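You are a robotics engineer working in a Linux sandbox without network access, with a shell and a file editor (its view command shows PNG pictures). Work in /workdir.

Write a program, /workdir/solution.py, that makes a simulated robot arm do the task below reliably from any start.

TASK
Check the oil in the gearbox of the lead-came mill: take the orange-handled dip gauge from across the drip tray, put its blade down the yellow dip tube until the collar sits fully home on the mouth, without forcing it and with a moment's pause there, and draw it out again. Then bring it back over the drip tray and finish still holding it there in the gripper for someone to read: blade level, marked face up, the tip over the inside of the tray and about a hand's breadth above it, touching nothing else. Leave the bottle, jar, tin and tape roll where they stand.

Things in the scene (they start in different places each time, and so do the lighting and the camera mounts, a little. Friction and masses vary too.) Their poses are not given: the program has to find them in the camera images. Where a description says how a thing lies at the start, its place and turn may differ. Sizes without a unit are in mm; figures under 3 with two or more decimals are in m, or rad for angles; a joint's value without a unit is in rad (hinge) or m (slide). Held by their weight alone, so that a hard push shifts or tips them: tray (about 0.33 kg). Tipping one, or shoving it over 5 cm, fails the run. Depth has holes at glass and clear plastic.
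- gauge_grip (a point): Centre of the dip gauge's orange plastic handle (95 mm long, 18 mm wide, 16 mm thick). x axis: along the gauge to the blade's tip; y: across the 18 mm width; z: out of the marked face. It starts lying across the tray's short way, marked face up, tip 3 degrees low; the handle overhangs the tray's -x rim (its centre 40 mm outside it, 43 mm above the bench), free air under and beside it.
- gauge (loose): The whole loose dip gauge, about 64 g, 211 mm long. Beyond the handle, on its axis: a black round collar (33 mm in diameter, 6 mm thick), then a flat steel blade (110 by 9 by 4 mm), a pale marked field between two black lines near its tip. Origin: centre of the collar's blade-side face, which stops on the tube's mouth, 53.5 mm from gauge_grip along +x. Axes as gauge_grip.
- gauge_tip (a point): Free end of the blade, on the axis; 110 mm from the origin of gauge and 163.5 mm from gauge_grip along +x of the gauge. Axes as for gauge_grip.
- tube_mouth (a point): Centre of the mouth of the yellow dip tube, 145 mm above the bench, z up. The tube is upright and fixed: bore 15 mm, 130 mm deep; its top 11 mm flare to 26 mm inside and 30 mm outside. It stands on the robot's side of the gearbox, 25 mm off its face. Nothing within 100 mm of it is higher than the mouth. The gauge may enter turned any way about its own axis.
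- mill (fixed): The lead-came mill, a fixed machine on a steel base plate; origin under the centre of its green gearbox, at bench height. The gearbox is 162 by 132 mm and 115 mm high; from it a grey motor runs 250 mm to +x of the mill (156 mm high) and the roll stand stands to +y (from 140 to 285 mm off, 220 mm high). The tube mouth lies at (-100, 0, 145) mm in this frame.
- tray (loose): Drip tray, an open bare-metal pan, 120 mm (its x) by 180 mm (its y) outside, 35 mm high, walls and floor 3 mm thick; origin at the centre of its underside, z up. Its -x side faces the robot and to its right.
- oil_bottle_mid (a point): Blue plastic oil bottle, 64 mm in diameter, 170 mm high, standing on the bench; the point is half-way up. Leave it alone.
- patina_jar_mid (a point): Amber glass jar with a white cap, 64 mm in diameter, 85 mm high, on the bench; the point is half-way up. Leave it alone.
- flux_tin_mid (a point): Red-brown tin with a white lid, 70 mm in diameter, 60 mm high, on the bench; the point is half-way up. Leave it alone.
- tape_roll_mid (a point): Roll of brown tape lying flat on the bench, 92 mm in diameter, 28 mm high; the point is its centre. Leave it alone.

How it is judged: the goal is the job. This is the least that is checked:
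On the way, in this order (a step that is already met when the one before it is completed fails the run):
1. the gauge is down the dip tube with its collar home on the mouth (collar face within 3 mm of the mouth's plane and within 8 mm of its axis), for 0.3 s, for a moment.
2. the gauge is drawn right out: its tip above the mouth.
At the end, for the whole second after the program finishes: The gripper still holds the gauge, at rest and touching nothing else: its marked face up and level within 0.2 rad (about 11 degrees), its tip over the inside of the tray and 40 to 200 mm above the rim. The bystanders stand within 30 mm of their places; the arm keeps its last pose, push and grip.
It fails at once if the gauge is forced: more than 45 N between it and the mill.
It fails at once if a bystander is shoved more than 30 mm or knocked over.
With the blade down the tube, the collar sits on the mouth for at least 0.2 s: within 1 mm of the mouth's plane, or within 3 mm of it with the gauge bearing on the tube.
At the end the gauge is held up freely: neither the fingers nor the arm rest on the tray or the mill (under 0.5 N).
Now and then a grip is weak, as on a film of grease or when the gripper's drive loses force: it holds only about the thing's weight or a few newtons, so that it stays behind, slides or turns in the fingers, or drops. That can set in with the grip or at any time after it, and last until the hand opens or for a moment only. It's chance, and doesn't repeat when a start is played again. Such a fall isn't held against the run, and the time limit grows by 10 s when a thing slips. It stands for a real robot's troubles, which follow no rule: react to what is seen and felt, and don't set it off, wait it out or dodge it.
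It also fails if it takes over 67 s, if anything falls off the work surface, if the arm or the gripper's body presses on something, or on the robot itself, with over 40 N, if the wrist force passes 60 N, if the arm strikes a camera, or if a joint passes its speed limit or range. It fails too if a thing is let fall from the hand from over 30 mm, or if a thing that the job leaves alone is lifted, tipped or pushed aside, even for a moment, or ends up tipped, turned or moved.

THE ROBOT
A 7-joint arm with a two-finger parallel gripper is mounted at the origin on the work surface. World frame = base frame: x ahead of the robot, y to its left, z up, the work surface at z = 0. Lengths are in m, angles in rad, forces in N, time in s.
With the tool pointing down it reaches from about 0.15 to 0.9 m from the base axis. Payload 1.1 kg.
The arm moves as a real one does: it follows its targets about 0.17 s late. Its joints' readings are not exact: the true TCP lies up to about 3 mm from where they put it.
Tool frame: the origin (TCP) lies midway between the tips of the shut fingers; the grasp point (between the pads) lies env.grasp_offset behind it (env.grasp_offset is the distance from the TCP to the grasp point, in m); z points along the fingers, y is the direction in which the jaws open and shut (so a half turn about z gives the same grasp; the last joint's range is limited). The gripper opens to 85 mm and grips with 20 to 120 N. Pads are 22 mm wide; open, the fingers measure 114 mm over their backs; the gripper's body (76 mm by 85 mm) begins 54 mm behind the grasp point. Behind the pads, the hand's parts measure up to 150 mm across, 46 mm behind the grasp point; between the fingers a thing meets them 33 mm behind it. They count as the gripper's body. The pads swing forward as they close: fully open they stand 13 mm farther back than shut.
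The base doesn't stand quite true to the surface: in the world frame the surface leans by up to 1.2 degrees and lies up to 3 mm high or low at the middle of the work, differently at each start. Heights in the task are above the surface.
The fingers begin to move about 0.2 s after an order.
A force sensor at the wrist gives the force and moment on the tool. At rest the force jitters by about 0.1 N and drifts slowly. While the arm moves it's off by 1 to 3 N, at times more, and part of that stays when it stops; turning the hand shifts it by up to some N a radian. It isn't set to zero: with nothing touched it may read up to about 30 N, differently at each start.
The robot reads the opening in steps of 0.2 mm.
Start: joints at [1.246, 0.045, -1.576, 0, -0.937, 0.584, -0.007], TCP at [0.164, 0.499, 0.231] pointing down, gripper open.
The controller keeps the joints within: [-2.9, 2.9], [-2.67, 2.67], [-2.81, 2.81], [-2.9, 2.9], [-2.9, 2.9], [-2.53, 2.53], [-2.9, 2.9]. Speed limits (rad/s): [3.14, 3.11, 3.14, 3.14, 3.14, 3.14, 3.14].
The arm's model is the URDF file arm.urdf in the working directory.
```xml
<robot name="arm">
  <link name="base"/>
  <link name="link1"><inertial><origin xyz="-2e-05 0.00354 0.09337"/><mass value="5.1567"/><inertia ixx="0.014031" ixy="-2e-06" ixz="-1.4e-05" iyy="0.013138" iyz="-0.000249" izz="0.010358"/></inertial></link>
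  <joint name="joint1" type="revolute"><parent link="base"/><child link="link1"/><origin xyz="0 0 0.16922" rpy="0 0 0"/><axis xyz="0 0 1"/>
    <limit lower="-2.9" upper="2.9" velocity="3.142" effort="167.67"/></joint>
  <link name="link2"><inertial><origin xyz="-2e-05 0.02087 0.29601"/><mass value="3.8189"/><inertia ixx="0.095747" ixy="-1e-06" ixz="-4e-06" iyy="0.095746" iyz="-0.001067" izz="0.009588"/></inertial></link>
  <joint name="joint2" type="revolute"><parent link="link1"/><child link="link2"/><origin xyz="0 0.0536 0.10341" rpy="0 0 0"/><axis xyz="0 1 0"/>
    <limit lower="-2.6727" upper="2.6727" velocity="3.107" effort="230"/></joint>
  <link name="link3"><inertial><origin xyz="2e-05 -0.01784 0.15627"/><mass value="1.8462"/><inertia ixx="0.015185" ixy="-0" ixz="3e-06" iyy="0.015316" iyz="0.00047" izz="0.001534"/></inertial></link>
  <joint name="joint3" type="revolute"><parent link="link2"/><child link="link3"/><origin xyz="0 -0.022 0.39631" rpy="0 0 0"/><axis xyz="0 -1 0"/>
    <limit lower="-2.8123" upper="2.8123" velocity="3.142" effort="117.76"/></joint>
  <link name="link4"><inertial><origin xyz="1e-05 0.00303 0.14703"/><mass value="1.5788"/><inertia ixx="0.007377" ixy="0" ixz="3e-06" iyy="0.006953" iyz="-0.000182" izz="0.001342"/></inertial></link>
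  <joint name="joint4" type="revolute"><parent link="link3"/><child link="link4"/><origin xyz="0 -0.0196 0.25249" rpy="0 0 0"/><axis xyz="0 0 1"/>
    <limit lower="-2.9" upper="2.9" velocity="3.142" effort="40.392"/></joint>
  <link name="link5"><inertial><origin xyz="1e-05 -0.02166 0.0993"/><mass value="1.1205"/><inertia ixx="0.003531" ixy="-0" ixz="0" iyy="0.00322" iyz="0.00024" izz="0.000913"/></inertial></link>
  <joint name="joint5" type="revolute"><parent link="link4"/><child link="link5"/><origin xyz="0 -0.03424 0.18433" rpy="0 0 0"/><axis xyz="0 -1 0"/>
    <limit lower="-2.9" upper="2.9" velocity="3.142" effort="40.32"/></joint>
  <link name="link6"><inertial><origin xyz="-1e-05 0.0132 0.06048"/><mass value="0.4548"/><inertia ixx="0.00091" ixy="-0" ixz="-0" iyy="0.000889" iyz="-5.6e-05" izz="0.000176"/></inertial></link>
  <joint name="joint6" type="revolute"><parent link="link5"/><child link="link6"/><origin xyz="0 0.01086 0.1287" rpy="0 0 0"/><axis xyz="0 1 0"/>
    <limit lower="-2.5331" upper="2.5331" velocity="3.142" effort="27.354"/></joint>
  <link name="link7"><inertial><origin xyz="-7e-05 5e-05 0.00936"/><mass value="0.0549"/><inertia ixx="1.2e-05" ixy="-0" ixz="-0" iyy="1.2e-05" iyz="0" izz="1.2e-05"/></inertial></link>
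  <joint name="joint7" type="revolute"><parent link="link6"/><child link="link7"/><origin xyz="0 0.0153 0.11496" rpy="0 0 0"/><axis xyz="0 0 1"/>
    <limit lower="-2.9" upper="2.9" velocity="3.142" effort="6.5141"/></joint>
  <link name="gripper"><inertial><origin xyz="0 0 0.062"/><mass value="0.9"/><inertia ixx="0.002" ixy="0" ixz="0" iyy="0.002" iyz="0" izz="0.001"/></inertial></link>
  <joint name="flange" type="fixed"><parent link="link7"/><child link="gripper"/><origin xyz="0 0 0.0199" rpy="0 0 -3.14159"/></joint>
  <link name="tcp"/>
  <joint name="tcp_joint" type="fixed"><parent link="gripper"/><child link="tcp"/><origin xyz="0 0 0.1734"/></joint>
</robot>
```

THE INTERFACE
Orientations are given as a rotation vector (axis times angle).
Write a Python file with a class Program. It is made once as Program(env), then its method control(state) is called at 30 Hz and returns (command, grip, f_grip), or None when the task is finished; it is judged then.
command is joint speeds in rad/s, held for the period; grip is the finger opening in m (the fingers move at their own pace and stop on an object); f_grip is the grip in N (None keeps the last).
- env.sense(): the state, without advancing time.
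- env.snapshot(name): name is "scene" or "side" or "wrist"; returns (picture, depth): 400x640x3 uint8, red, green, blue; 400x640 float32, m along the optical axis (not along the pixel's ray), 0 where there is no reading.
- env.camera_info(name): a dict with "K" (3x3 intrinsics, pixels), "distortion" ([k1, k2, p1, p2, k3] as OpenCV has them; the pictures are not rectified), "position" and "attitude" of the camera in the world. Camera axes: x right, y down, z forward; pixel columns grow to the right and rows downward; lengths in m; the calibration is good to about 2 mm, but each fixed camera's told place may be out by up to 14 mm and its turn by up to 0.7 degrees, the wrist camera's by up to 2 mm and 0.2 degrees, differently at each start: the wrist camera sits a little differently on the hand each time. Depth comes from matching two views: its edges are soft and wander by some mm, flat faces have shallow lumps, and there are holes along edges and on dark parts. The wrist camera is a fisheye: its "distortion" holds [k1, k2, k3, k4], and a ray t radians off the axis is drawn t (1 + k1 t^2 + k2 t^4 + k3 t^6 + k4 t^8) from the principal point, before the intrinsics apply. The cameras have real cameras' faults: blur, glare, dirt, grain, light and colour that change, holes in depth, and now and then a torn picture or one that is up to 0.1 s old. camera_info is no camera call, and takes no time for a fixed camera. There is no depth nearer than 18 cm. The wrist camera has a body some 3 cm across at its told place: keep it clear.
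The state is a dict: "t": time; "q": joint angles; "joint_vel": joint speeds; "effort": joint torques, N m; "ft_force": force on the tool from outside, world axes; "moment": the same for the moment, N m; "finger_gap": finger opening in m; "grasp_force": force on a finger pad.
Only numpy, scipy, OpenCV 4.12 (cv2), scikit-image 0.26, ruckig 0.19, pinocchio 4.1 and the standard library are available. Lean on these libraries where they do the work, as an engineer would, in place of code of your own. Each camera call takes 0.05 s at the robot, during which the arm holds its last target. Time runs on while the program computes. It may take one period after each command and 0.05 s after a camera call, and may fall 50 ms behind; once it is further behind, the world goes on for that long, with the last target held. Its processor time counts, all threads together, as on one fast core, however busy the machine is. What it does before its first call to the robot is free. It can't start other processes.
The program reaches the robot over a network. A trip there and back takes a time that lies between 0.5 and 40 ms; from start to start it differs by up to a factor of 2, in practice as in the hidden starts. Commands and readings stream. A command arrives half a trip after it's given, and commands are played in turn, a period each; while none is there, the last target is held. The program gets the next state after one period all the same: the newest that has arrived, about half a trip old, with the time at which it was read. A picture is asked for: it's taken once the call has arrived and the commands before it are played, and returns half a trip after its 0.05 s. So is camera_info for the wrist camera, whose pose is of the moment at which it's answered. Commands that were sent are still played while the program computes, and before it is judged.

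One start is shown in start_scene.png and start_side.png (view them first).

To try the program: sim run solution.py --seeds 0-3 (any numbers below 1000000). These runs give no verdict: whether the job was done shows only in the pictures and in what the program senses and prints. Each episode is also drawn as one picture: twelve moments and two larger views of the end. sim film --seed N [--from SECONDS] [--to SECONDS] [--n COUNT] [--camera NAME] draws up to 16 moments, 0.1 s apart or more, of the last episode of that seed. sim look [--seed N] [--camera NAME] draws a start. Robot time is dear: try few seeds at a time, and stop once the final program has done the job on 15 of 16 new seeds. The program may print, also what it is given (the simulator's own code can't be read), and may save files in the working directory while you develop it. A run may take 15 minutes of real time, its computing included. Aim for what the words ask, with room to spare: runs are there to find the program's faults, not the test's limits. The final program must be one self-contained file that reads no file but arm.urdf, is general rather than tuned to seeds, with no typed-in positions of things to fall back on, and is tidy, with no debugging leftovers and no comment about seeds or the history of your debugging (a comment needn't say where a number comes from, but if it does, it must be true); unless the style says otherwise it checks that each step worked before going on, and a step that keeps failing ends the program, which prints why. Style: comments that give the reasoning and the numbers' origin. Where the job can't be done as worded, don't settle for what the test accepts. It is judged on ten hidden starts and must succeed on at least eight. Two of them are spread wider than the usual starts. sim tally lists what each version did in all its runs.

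View /workdir/start_scene.png

View /workdir/start_side.png

```bash
cd /workdir; ls -la; sim --help; sim run --help; sim look --help; sim film --help; nproc; python -V
```

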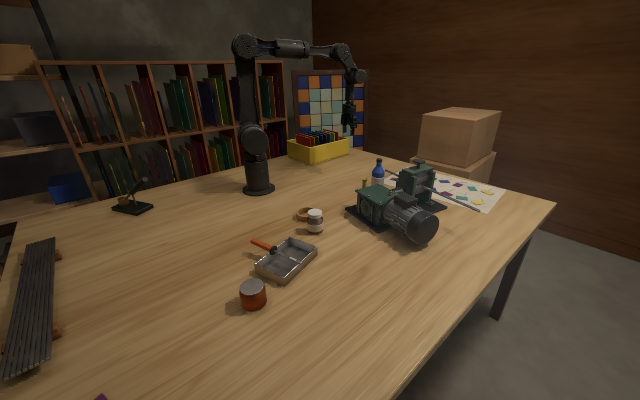

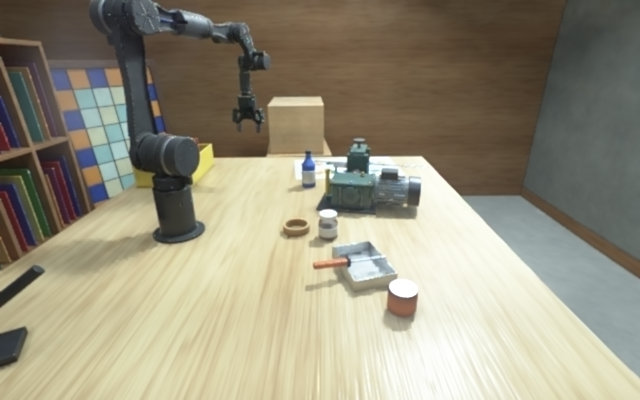

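```text
total 548
drwxr-xr-x  3 agent agent   4096 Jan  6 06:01 .
drwxr-xr-x 23 root  root    4096 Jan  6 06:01 ..
-rw-r--r--  1 agent agent   3468 Jan  1  1970 arm.urdf
drwxr-xr-x  2 agent agent   4096 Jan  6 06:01 pics
-rw-r--r--  1 agent agent 263819 Jan  1  1970 start_scene.png
-rw-r--r--  1 agent agent 274735 Jan  1  1970 start_side.png
usage: sim [-h] {run,look,film,tally} ...

positional arguments:
  {run,look,film,tally}

options:
  -h, --help            show this help message and exit
usage: sim run [-h] [--seeds SEEDS] [--film] program

positional arguments:
  program

options:
  -h, --help     show this help message and exit
  --seeds SEEDS
  --film
usage: sim look [-h] [--seed SEED] [--camera CAMERA]

options:
  -h, --help       show this help message and exit
  --seed SEED
  --camera CAMERA
usage: sim film [-h] [--seed SEED] [--from START] [--to STOP] [--n N]
                [--camera CAMERA]

options:
  -h, --help       show this help message and exit
  --seed SEED
  --from START
  --to STOP
  --n N
  --camera CAMERA
4
Python 3.13.15
```

```bash
cd /workdir; cat arm.urdf | head -5; for s in 0 1 2 3 4 5; do sim look --seed $s; done; ls pics; python -c "
import cv2,scipy,pinocchio,ruckig;print('ok')
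import matplotlib"
```

```text
<robot name="arm">
  <link name="base"/>
  <link name="link1"><inertial><origin xyz="-2e-05 0.00354 0.09337"/><mass value="5.1567"/><inertia ixx="0.014031" ixy="-2e-06" ixz="-1.4e-05" iyy="0.013138" iyz="-0.000249" izz="0.010358"/></inertial></link>
  <joint name="joint1" type="revolute"><parent link="base"/><child link="link1"/><origin xyz="0 0 0.16922" rpy="0 0 0"/><axis xyz="0 0 1"/>
    <limit lower="-2.9" upper="2.9" velocity="3.142" effort="167.67"/></joint>
picture: /workdir/pics/look_1.png
picture: /workdir/pics/look_2.png
picture: /workdir/pics/look_3.png
picture: /workdir/pics/look_4.png
picture: /workdir/pics/look_5.png
picture: /workdir/pics/look_6.png
look_1.png
look_2.png
look_3.png
look_4.png
look_5.png
look_6.png
ok
Traceback (most recent call last):
  File "<string>", line 3, in <module>
    import matplotlib
ModuleNotFoundError: No module named 'matplotlib'
```

```bash
cd /workdir; python -c "
import cv2,numpy as np
im=[cv2.imread(f'pics/look_{i}.png') for i in range(1,7)]
print(im[0].shape)
cv2.imwrite('m.png',np.vstack([np.hstack(im[i:i+2]) for i in (0,2,4)]))"
```

View /workdir/m.png

```text
(400, 640, 3)
```

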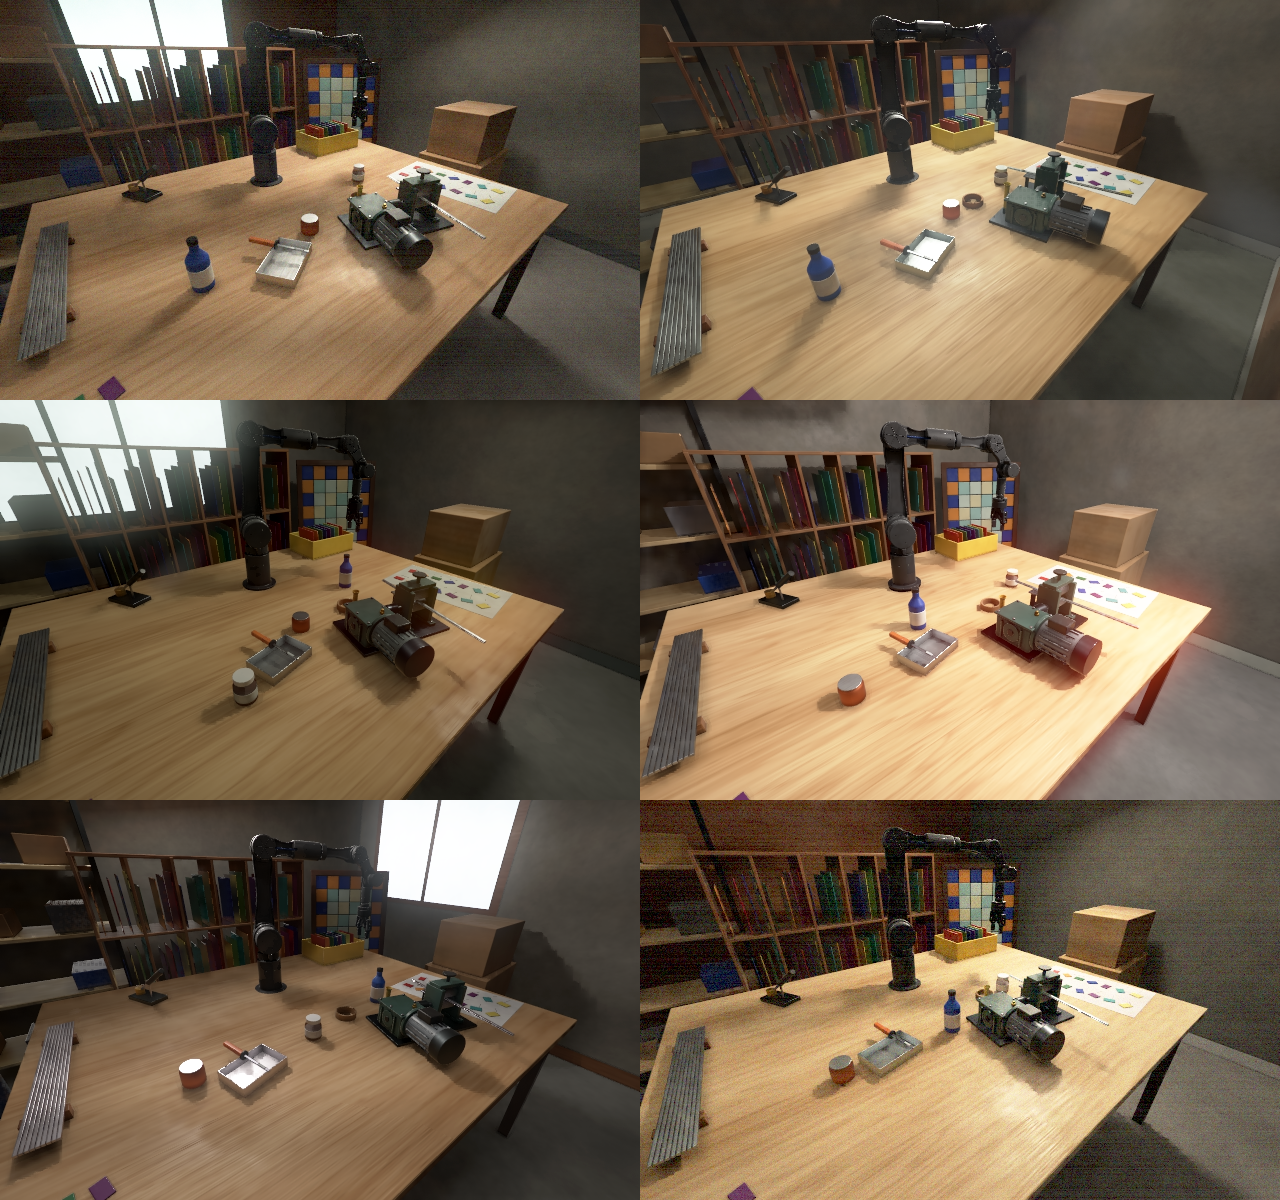

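```bash
mkdir -p /workdir/dev/data; cd /workdir; cat > dev/probe.py <<'E'
import numpy as np, pinocchio as pin, pickle, time, os
from scipy.spatial.transform import Rotation as Rot
DT=1/30
class Program:
    def __init__(s,env):
        s.env=env; s.m=pin.buildModelFromUrdf('arm.urdf'); s.d=s.m.createData(); s.f=s.m.getFrameId('tcp')
        s.log=[]; s.shots=[]; s.g=s.run(); s.grip=0.085
    def fk(s,q):
        pin.framesForwardKinematics(s.m,s.d,q); return s.d.oMf[s.f].homogeneous.copy()
    def ik(s,T,q):
        q=q.copy()
        for i in range(200):
            C=s.fk(q); e=np.r_[T[:3,3]-C[:3,3],pin.log3(T[:3,:3]@C[:3,:3].T)]
            J=pin.computeFrameJacobian(s.m,s.d,q,s.f,pin.LOCAL_WORLD_ALIGNED)
            dq=J.T@np.linalg.solve(J@J.T+1e-4*np.eye(6),e); q+=dq*min(1,.2/(abs(dq).max()+1e-9))
        return q
    def move(s,q,T):
        q0=s.qc.copy(); n=int(T/DT)
        for i in range(1,n+1):
            u=i/n; w=u**3*(10-15*u+6*u*u); qn=q0+w*(q-q0); v=(qn-s.qc)/DT; s.qc=qn; yield v
        for i in range(15): yield np.zeros(7)
    def shot(s,n):
        im,d=s.env.snapshot(n); ci=s.env.camera_info(n); st=s.env.sense()
        s.shots.append(dict(name=n,im=im,d=d,ci=ci,q=np.array(st['q']),T=s.fk(np.array(st['q']))))
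        return ci
    def run(s):
        s.qc=np.array(s.st['q']); print(s.st, s.env.grasp_offset); T0=s.fk(s.qc); print(T0)
        for n in ('scene','side','wrist'):
            ci=s.shot(n); print(n,ci)
        C=np.eye(4); C[:3,:3]=Rot.from_rotvec(ci['attitude']).as_matrix(); C[:3,3]=ci['position']
        print(np.linalg.inv(T0)@C)
        for p,t in (((.42,.05,.33),2.),((.36,-.33,.22),2.)):
            az=np.arctan2(p[1],p[0])-1.246
            T=np.eye(4); T[:3,:3]=Rot.from_rotvec([0,0,az]).as_matrix()@T0[:3,:3]; T[:3,3]=p
            q=s.qc.copy(); q[0]=az+1.246
            yield from s.move(s.ik(T,q),t)
            s.shot('wrist'); print(s.qc-s.st['q'])
        pickle.dump((s.shots,s.log),open(f'dev/data/probe_{time.time():.0f}_{os.getpid()}.pkl','wb'))
    def control(s,st):
        s.st=st
        try: v=next(s.g)
        except StopIteration: return None
        s.log.append((st,s.qc.copy()))
        return v,s.grip,None
E
time sim run dev/probe.py --seeds 0-1; ls dev/data
```

```text
seed 0: ran (6.59 s)
  peaks (forces smoothed over 0.04 s; joint_speed as a share of its limit): {'wrist_N': 0.78, 'joint_speed': 0.34}
  printed:
    {'t': 0.0, 'q': array([ 1.24648055e+00,  4.51985290e-02, -1.57650048e+00,  8.83122777e-05,
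           -9.36929818e-01,  5.84341695e-01, -7.46036257e-03]), 'joint_vel': array([-7.14352764e-04, -3.39167679e-04, -3.05163259e-04,  6.43899079e-05,
            3.24241995e-04,  1.37251909e-03,  2.96737082e-04]), 'effort': array([ -0.10052356, -23.26972354,  21.34983468,  -0.72270985,
             1.47920147,   0.02500584,   0.03101187]), 'ft_force': array([  3.17637068,   6.03753379, -10.10856604]), 'moment': array([ 0.14991441, -0.18941807, -0.06774909]), 'grasp_force': 0.0, 'finger_gap': 0.085386} 0.0187
    [[ 3.11586430e-01  9.50217672e-01 -5.22679109e-04  1.63414441e-01]
     [ 9.50216817e-01 -3.11586853e-01 -1.27793551e-03  4.98498950e-01]
     [-1.37717684e-03 -9.84711173e-05 -9.99999047e-01  2.30605898e-01]
     [ 0.00000000e+00  0.00000000e+00  0.00000000e+00  1.00000000e+00]]
    scene {'K': array([[274. ,   0. , 319.5],
           [  0. , 274. , 199.5],
           [  0. ,   0. ,   1. ]]), 'distortion': array([-0.0076,  0.0103,  0.    ,  0.    ,  0.    ]), 'position': array([ 1.22146807, -0.62764308,  0.611002  ]), 'attitude': array([-1.88582931, -0.9148231 ,  0.53404661])}
    side {'K': array([[352.43333333,   0.        , 319.5       ],
           [  0.        , 352.43333333, 199.5       ],
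           [  0.        ,   0.        ,   1.        ]]), 'distortion': array([-0.05,  0.06,  0.  ,  0.  ,  0.  ]), 'position': array([ 0.50361596, -1.08900396,  0.55058524]), 'attitude': array([-1.96416925,  0.01342134,  0.01833463])}
    wrist {'K': array([[213.92,   0.  , 329.58],
           [  0.  , 214.28, 201.54],
           [  0.  ,   0.  ,   1.  ]]), 'distortion': array([-0.01853, -0.00717,  0.00155, -0.00011]), 'position': array([0.19177128, 0.57759654, 0.37401262]), 'attitude': array([ 2.78065893, -0.44390325, -0.07416257])}
    [[ 1.98852617e-04 -9.46825083e-01 -3.21748695e-01  8.37979659e-02]
     [ 9.99999951e-01  2.65816232e-04 -1.64192954e-04  2.28528081e-03]
     [ 2.40988033e-04 -3.21748647e-01  9.46825090e-01 -1.43522485e-01]
     [ 0.00000000e+00  0.00000000e+00  0.00000000e+00  1.00000000e+00]]
    [-7.49957871e-04  3.34053504e-04 -9.24505821e-04  5.22989318e-06
     -7.17693476e-05  6.23635599e-05 -1.41800739e-05]
    [-6.17370756e-04  6.63251963e-04 -8.14509474e-04 -1.36734478e-05
      8.12245883e-05 -1.59609064e-04  1.61831134e-04]
seed 1: ran (6.64 s, 0.06 s of it while the program computed)
  peaks (forces smoothed over 0.04 s; joint_speed as a share of its limit): {'wrist_N': 0.79, 'joint_speed': 0.34}
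  printed:
    {'t': 0.0, 'q': array([ 1.24651368e+00,  4.52093438e-02, -1.57653639e+00,  6.85848109e-05,
           -9.36927675e-01,  5.84414682e-01, -7.51061458e-03]), 'joint_vel': array([-5.85310663e-04,  1.24632576e-05,  6.12942609e-04,  8.05436967e-04,
            8.48924039e-04,  2.09726470e-04,  3.09963888e-04]), 'effort': array([-4.11801443e-01, -2.92392830e+01,  2.14483007e+01, -7.32507319e-01,
            1.58407058e+00,  2.86005211e-03,  3.04627427e-02]), 'ft_force': array([ 0.88045383, -5.80384854, -2.60792801]), 'moment': array([-0.06215722,  0.01310862, -0.0652778 ]), 'grasp_force': 0.0, 'finger_gap': 0.085386} 0.0187
    [[ 3.11506211e-01  9.50243962e-01 -5.41421031e-04  1.63393583e-01]
     [ 9.50242941e-01 -3.11506671e-01 -1.39567051e-03  4.98465966e-01]
     [-1.49488373e-03 -7.97214827e-05 -9.99998879e-01  2.30582373e-01]
     [ 0.00000000e+00  0.00000000e+00  0.00000000e+00  1.00000000e+00]]
    scene {'K': array([[274. ,   0. , 319.5],
           [  0. , 274. , 199.5],
           [  0. ,   0. ,   1. ]]), 'distortion': array([-0.0076,  0.0103,  0.    ,  0.    ,  0.    ]), 'position': array([ 1.21884132, -0.59705659,  0.59674024]), 'attitude': array([-1.93645253, -0.89314076,  0.55472118])}
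    side {'K': array([[352.43333333,   0.        , 319.5       ],
           [  0.        , 352.43333333, 199.5       ],
           [  0.        ,   0.        ,   1.        ]]), 'distortion': array([-0.05,  0.06,  0.  ,  0.  ,  0.  ]), 'position': array([ 0.52934695, -1.08559557,  0.557161  ]), 'attitude': array([-1.96524298, -0.01010485,  0.04485517])}
    wrist {'K': array([[213.92,   0.  , 329.58],
           [  0.  , 214.28, 201.54],
           [  0.  ,   0.  ,   1.  ]]), 'distortion': array([-0.01853, -0.00717,  0.00155, -0.00011]), 'position': array([0.19176625, 0.57759427, 0.37401856]), 'attitude': array([ 2.78066344, -0.44389237, -0.07416839])}
    [[ 1.21730070e-04 -9.46863681e-01 -3.21635127e-01  8.38149543e-02]
     [ 9.99999957e-01  2.00662892e-04 -2.12260211e-04  2.30052119e-03]
     [ 2.65521719e-04 -3.21635087e-01  9.46863665e-01 -1.43561820e-01]
     [ 0.00000000e+00  0.00000000e+00  0.00000000e+00  1.00000000e+00]]
    [-6.54687373e-04  3.23161045e-04 -9.16709039e-04 -2.08439278e-06
     -7.62905192e-05  8.66317971e-05 -7.18755572e-05]
    [-5.45707016e-04  7.03502895e-04 -8.63159383e-04 -4.10478188e-05
      8.51245427e-05 -1.16875928e-04  1.06004051e-04]
seed 0 drawn, picture: /workdir/pics/film_2_0.png
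seed 1 drawn, picture: /workdir/pics/film_2_1.png
2 run
probe_1799215428_1304.pkl
probe_1799215429_1305.pkl

real	0m18.861s
user	0m0.044s
sys	0m0.008s
```

```bash
cd /workdir; python -c "
import cv2,numpy as np,pickle,glob
rows=[]
for f in sorted(glob.glob('dev/data/probe*')):
    sh,log=pickle.load(open(f,'rb'))
    for s in sh[3:]:
        d=cv2.applyColorMap(np.clip((s['d']-.15)/.6*255,0,255).astype('u1'),cv2.COLORMAP_TURBO); d[s['d']==0]=0
        rows.append(np.hstack([s['im'][...,::-1],d]))
cv2.imwrite('m.png',np.vstack(rows))
rows=[]
for s in sh[:3]:
        d=cv2.applyColorMap(np.clip((s['d']-.15)/1.6*255,0,255).astype('u1'),cv2.COLORMAP_TURBO); d[s['d']==0]=0
        rows.append(np.hstack([s['im'][...,::-1],d]))
cv2.imwrite('m2.png',np.vstack(rows))
"
```

View /workdir/m.png

View /workdir/m2.png

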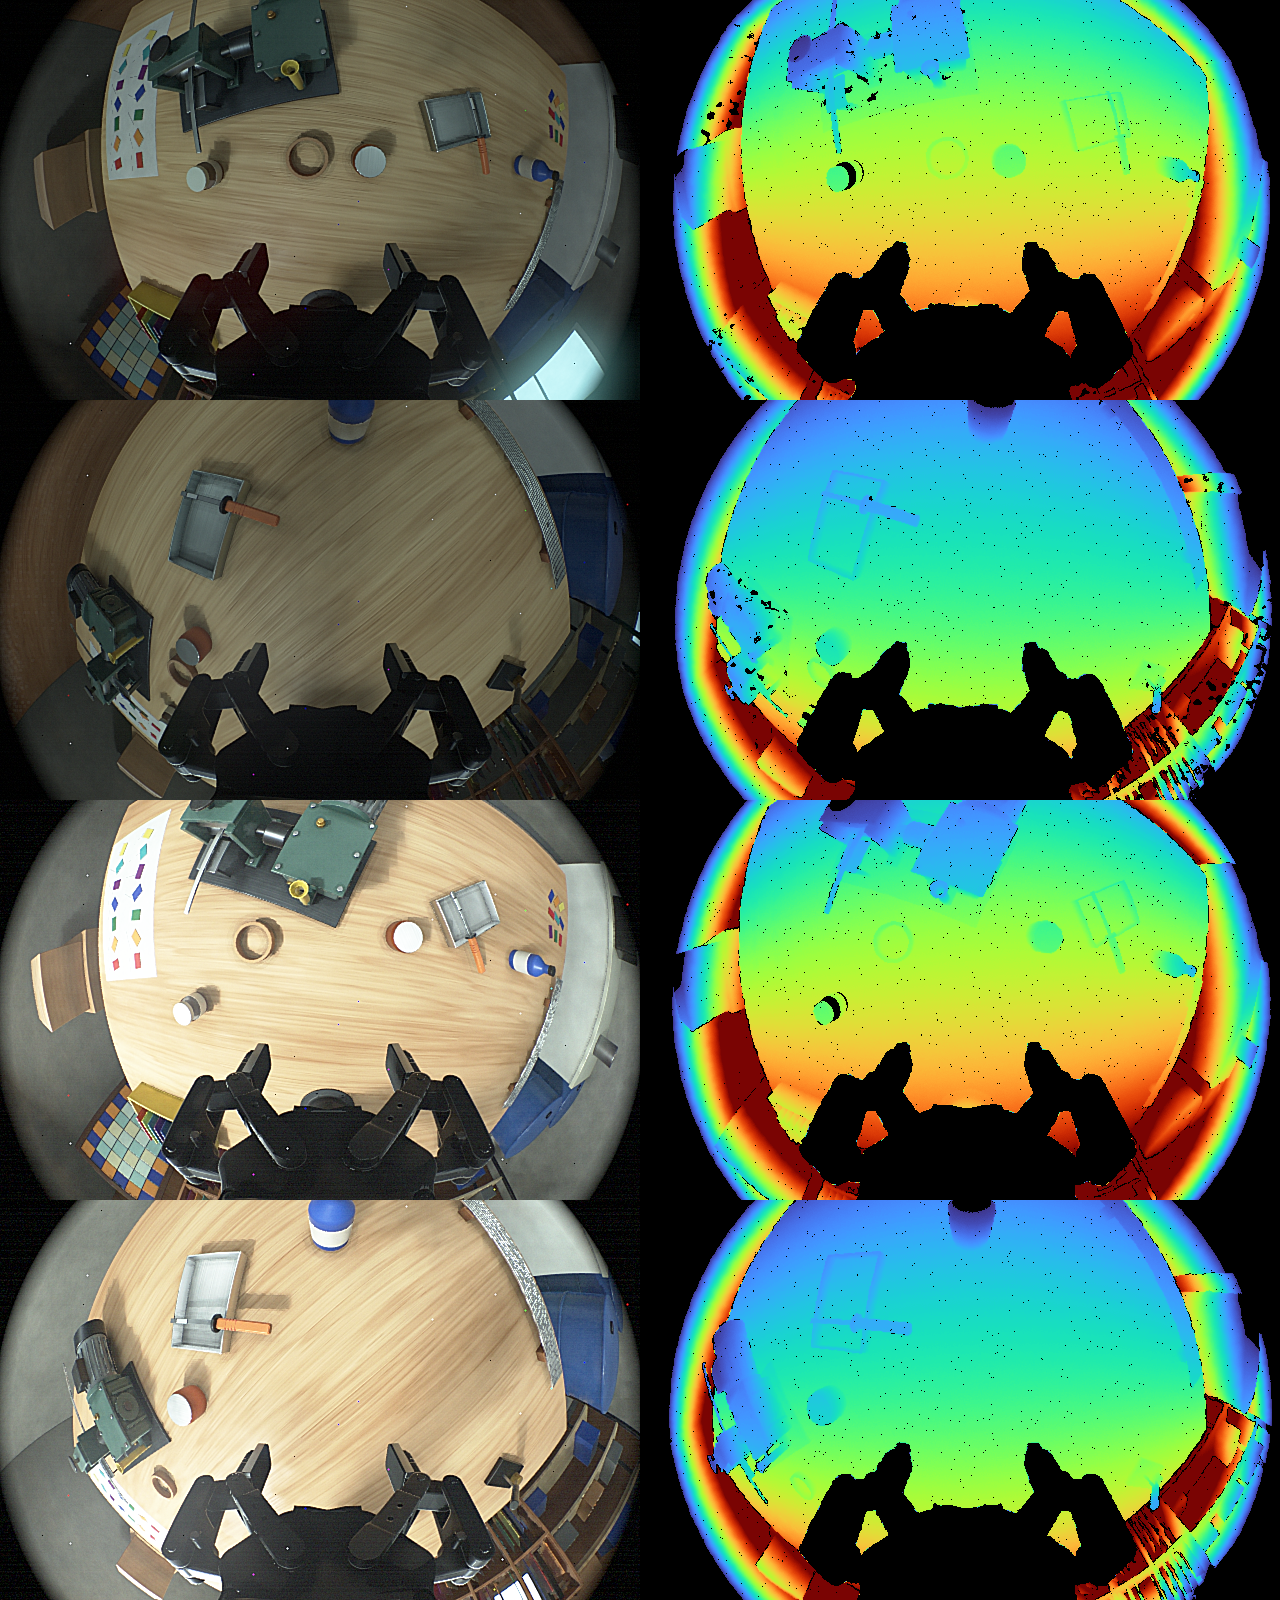

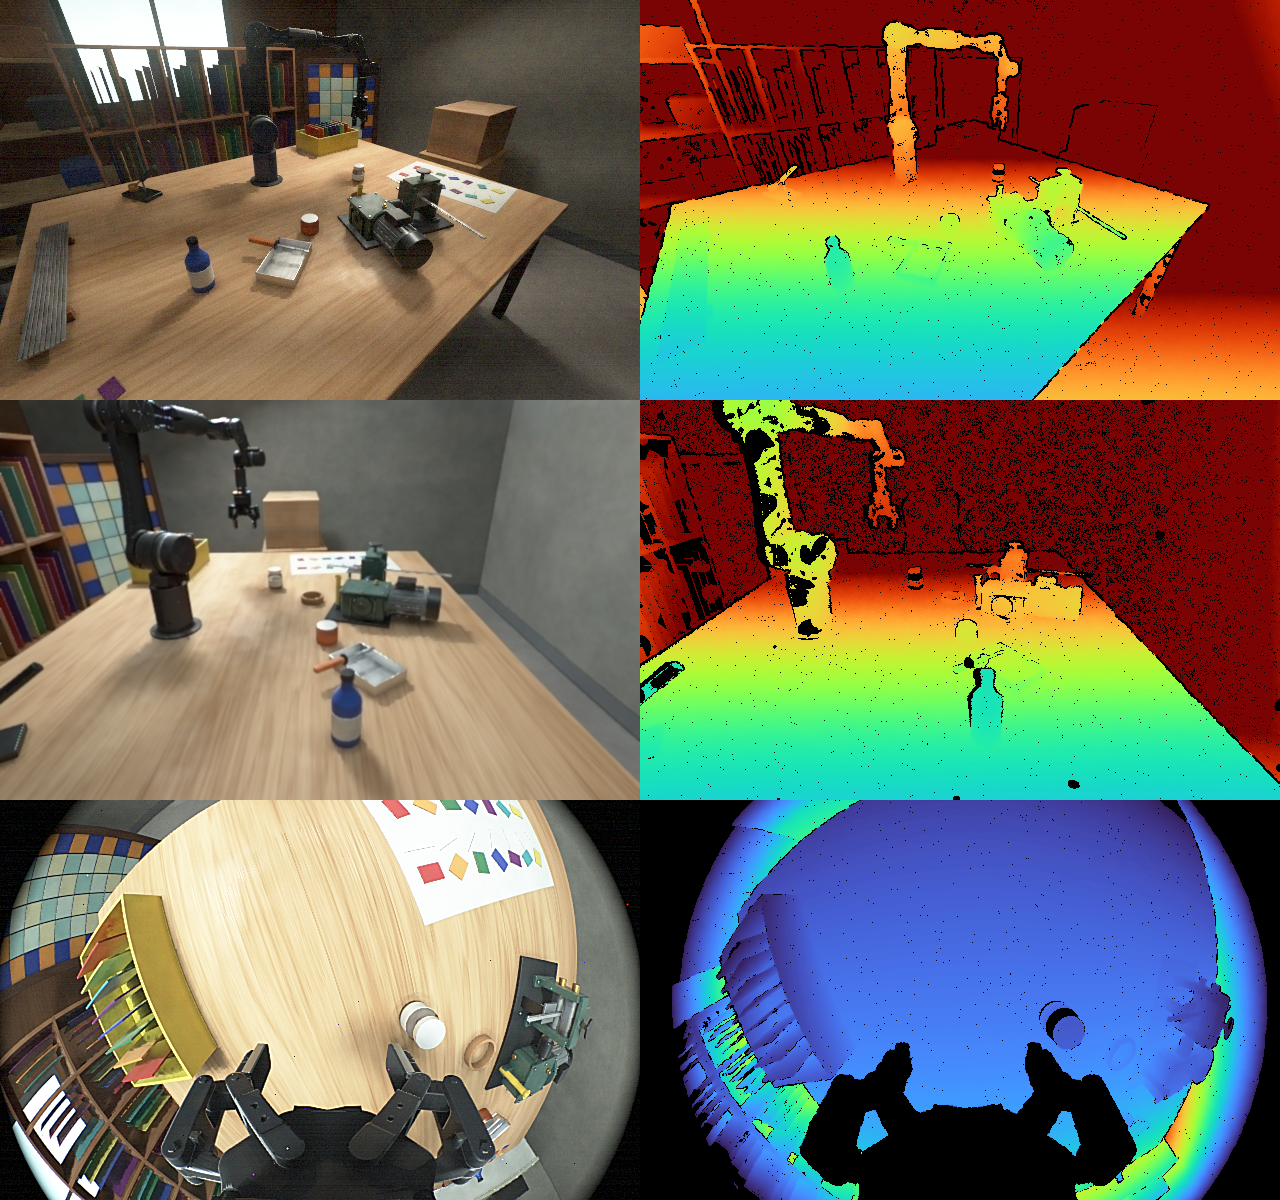

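```bash
cd /workdir; cat > dev/an.py <<'E'
import cv2,numpy as np,pickle,glob
from scipy.spatial.transform import Rotation as Rot
def rays(ci):
    K,k=ci['K'],ci['distortion']
    u,v=np.meshgrid(np.arange(640),np.arange(400)); x=(u-K[0,2])/K[0,0]; y=(v-K[1,2])/K[1,1]; r=np.hypot(x,y)+1e-9
    t=np.linspace(0,1.7,2000); th=np.interp(r,t*(1+k[0]*t**2+k[1]*t**4+k[2]*t**6+k[3]*t**8),t)
    return np.dstack([np.sin(th)*x/r,np.sin(th)*y/r,np.cos(th)])
if __name__=='__main__':
  rows=[];cr=[]
  for f in sorted(glob.glob('dev/data/probe*')):
    sh,log=pickle.load(open(f,'rb')); row=[]
    for s in sh[3:]:
        ci=s['ci']; r=rays(ci); P=(r*(s['d']/r[...,2])[...,None])@Rot.from_rotvec(ci['attitude']).as_matrix().T+ci['position']
        ok=(s['d']>0)&(r[...,2]>.5); m=ok&(abs(P[...,2])<.025)
        for tol in (.01,.005,.003,.003):
            A=np.c_[P[m][:,:2],np.ones(m.sum())]; c=np.linalg.lstsq(A,P[m][:,2],rcond=None)[0]
            h=P[...,2]-P[...,:2]@c[:2]-c[2]; m=ok&(abs(h)<tol)
        print(c,h[m].std())
        v=cv2.applyColorMap(np.clip((h+.005)/.01*255,0,255).astype('u1'),cv2.COLORMAP_TURBO); v[s['d']==0]=0; row.append(v)
        s['h']=h
    rows.append(np.hstack(row))
    for s,(x,y),hm in ((sh[3],(240,20),.16),(sh[4],(160,45),.06)):
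        a=s['im'][y:y+135,x:x+130,::-1]; b=cv2.applyColorMap(np.clip(s['h'][y:y+135,x:x+130]/hm*255,0,255).astype('u1'),cv2.COLORMAP_TURBO)
        cr.append(cv2.resize(np.vstack([a,b]),None,fx=3,fy=3,interpolation=cv2.INTER_NEAREST))
    q=np.array([l[0]['q'] for l in log]); qc=np.array([l[1] for l in log]); t=np.array([l[0]['t'] for l in log])
    print(np.c_[t,qc[:,0],q[:,0],[l[0]['ft_force'] for l in log],[l[0]['moment'] for l in log]][::5].round(3)[:20])
  cv2.imwrite('m.png',np.vstack(rows)); cv2.imwrite('m2.png',np.hstack(cr))
E
python -c "
import numpy as np; np.set_printoptions(suppress=True,linewidth=150); exec(open('dev/an.py').read())"
```

View /workdir/m.png

View /workdir/m2.png

```text
[-0.01921478  0.00375695  0.0077635 ] 0.0009680332961625423
[-0.01461579  0.00396585  0.00820987] 0.0008697675402136851
[[ 0.     1.246  1.247  0.88  -5.804 -2.608 -0.062  0.013 -0.065]
 [ 0.333  1.237  1.246  0.93  -5.889 -2.71  -0.064  0.026 -0.065]
 [ 0.5    1.194  1.238  0.267 -4.942 -2.38  -0.049  0.057 -0.071]
 [ 0.667  1.108  1.199 -0.286 -5.235 -3.631 -0.045  0.07  -0.068]
 [ 0.833  0.979  1.119 -0.625 -5.298 -2.626 -0.023  0.057 -0.074]
 [ 1.     0.818  0.997  0.633 -5.621 -1.533 -0.011  0.043 -0.083]
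 [ 1.167  0.642  0.842 -0.625 -6.036 -4.424 -0.023  0.013 -0.087]
 [ 1.333  0.47   0.669  2.314 -5.469 -1.709 -0.031 -0.    -0.1  ]
 [ 1.5    0.321  0.497  1.081 -5.968 -2.847 -0.047  0.002 -0.096]
 [ 1.667  0.208  0.345 -0.599 -4.808 -2.601 -0.071  0.023 -0.1  ]
 [ 1.833  0.139  0.226  0.84  -5.854 -0.902 -0.08   0.039 -0.097]
 [ 2.     0.112  0.151  0.565 -6.114 -2.865 -0.073  0.04  -0.081]
 [ 2.167  0.109  0.118  0.716 -5.723 -3.007 -0.043  0.047 -0.102]
 [ 2.333  0.109  0.111  0.46  -5.664 -2.569 -0.017  0.043 -0.09 ]
 [ 2.5    0.109  0.11   0.535 -5.439 -2.661 -0.021  0.044 -0.093]
 [ 2.667  0.109  0.11   0.492 -5.488 -2.629 -0.022  0.041 -0.091]
 [ 2.892  0.102  0.109  0.357 -5.409 -2.568 -0.017  0.047 -0.091]
 [ 3.058  0.07   0.102  0.454 -5.591 -2.705 -0.005  0.038 -0.089]
 [ 3.225  0.004  0.072  0.961 -4.945 -2.933  0.018  0.047 -0.087]
 [ 3.392 -0.093  0.012  0.81  -5.751 -2.598  0.023  0.043 -0.099]]
[-0.00298487  0.01805529  0.00493727] 0.0009604859784711621
[0.00315661 0.01750128 0.00486826] 0.0008704889092467725
[[  0.      1.246   1.246   3.176   6.038 -10.109   0.15   -0.189  -0.068]
 [  0.333   1.237   1.246   3.148   6.138 -10.191   0.145  -0.189  -0.071]
 [  0.5     1.194   1.239   2.483   6.282 -10.29    0.159  -0.14   -0.068]
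 [  0.667   1.108   1.202   2.282   6.876  -9.926   0.178  -0.126  -0.068]
 [  0.833   0.979   1.124   1.214   6.069 -10.114   0.191  -0.136  -0.055]
 [  1.      0.818   1.004   3.206   6.996 -11.134   0.179  -0.154  -0.049]
 [  1.167   0.642   0.85    4.134   6.353 -11.087   0.156  -0.172  -0.062]
 [  1.333   0.47    0.678   2.323   6.582 -10.701   0.12   -0.19   -0.056]
 [  1.5     0.32    0.505   4.52    6.973 -10.156   0.101  -0.174  -0.048]
 [  1.667   0.208   0.352   4.673   4.567  -9.846   0.065  -0.148  -0.042]
 [  1.833   0.139   0.231   3.698   5.411 -10.068   0.064  -0.127  -0.025]
 [  2.      0.112   0.154   3.6     5.001  -9.953   0.056  -0.098  -0.02 ]
 [  2.167   0.109   0.118   3.333   5.407 -10.385   0.074  -0.106  -0.03 ]
 [  2.333   0.109   0.111   3.617   6.062 -10.243   0.099  -0.09   -0.026]
 [  2.5     0.109   0.11    3.477   5.741 -10.263   0.105  -0.103  -0.02 ]
 [  2.667   0.109   0.11    3.627   5.765 -10.362   0.095  -0.104  -0.021]
 [  2.9     0.102   0.109   3.801   5.692 -10.271   0.112  -0.108  -0.026]
 [  3.067   0.07    0.103   3.788   6.341 -10.136   0.13   -0.118  -0.025]
 [  3.233   0.004   0.075   3.608   5.8   -10.283   0.133  -0.087  -0.023]
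 [  3.4    -0.093   0.016   2.99    5.684  -9.523   0.147  -0.088  -0.013]]
```

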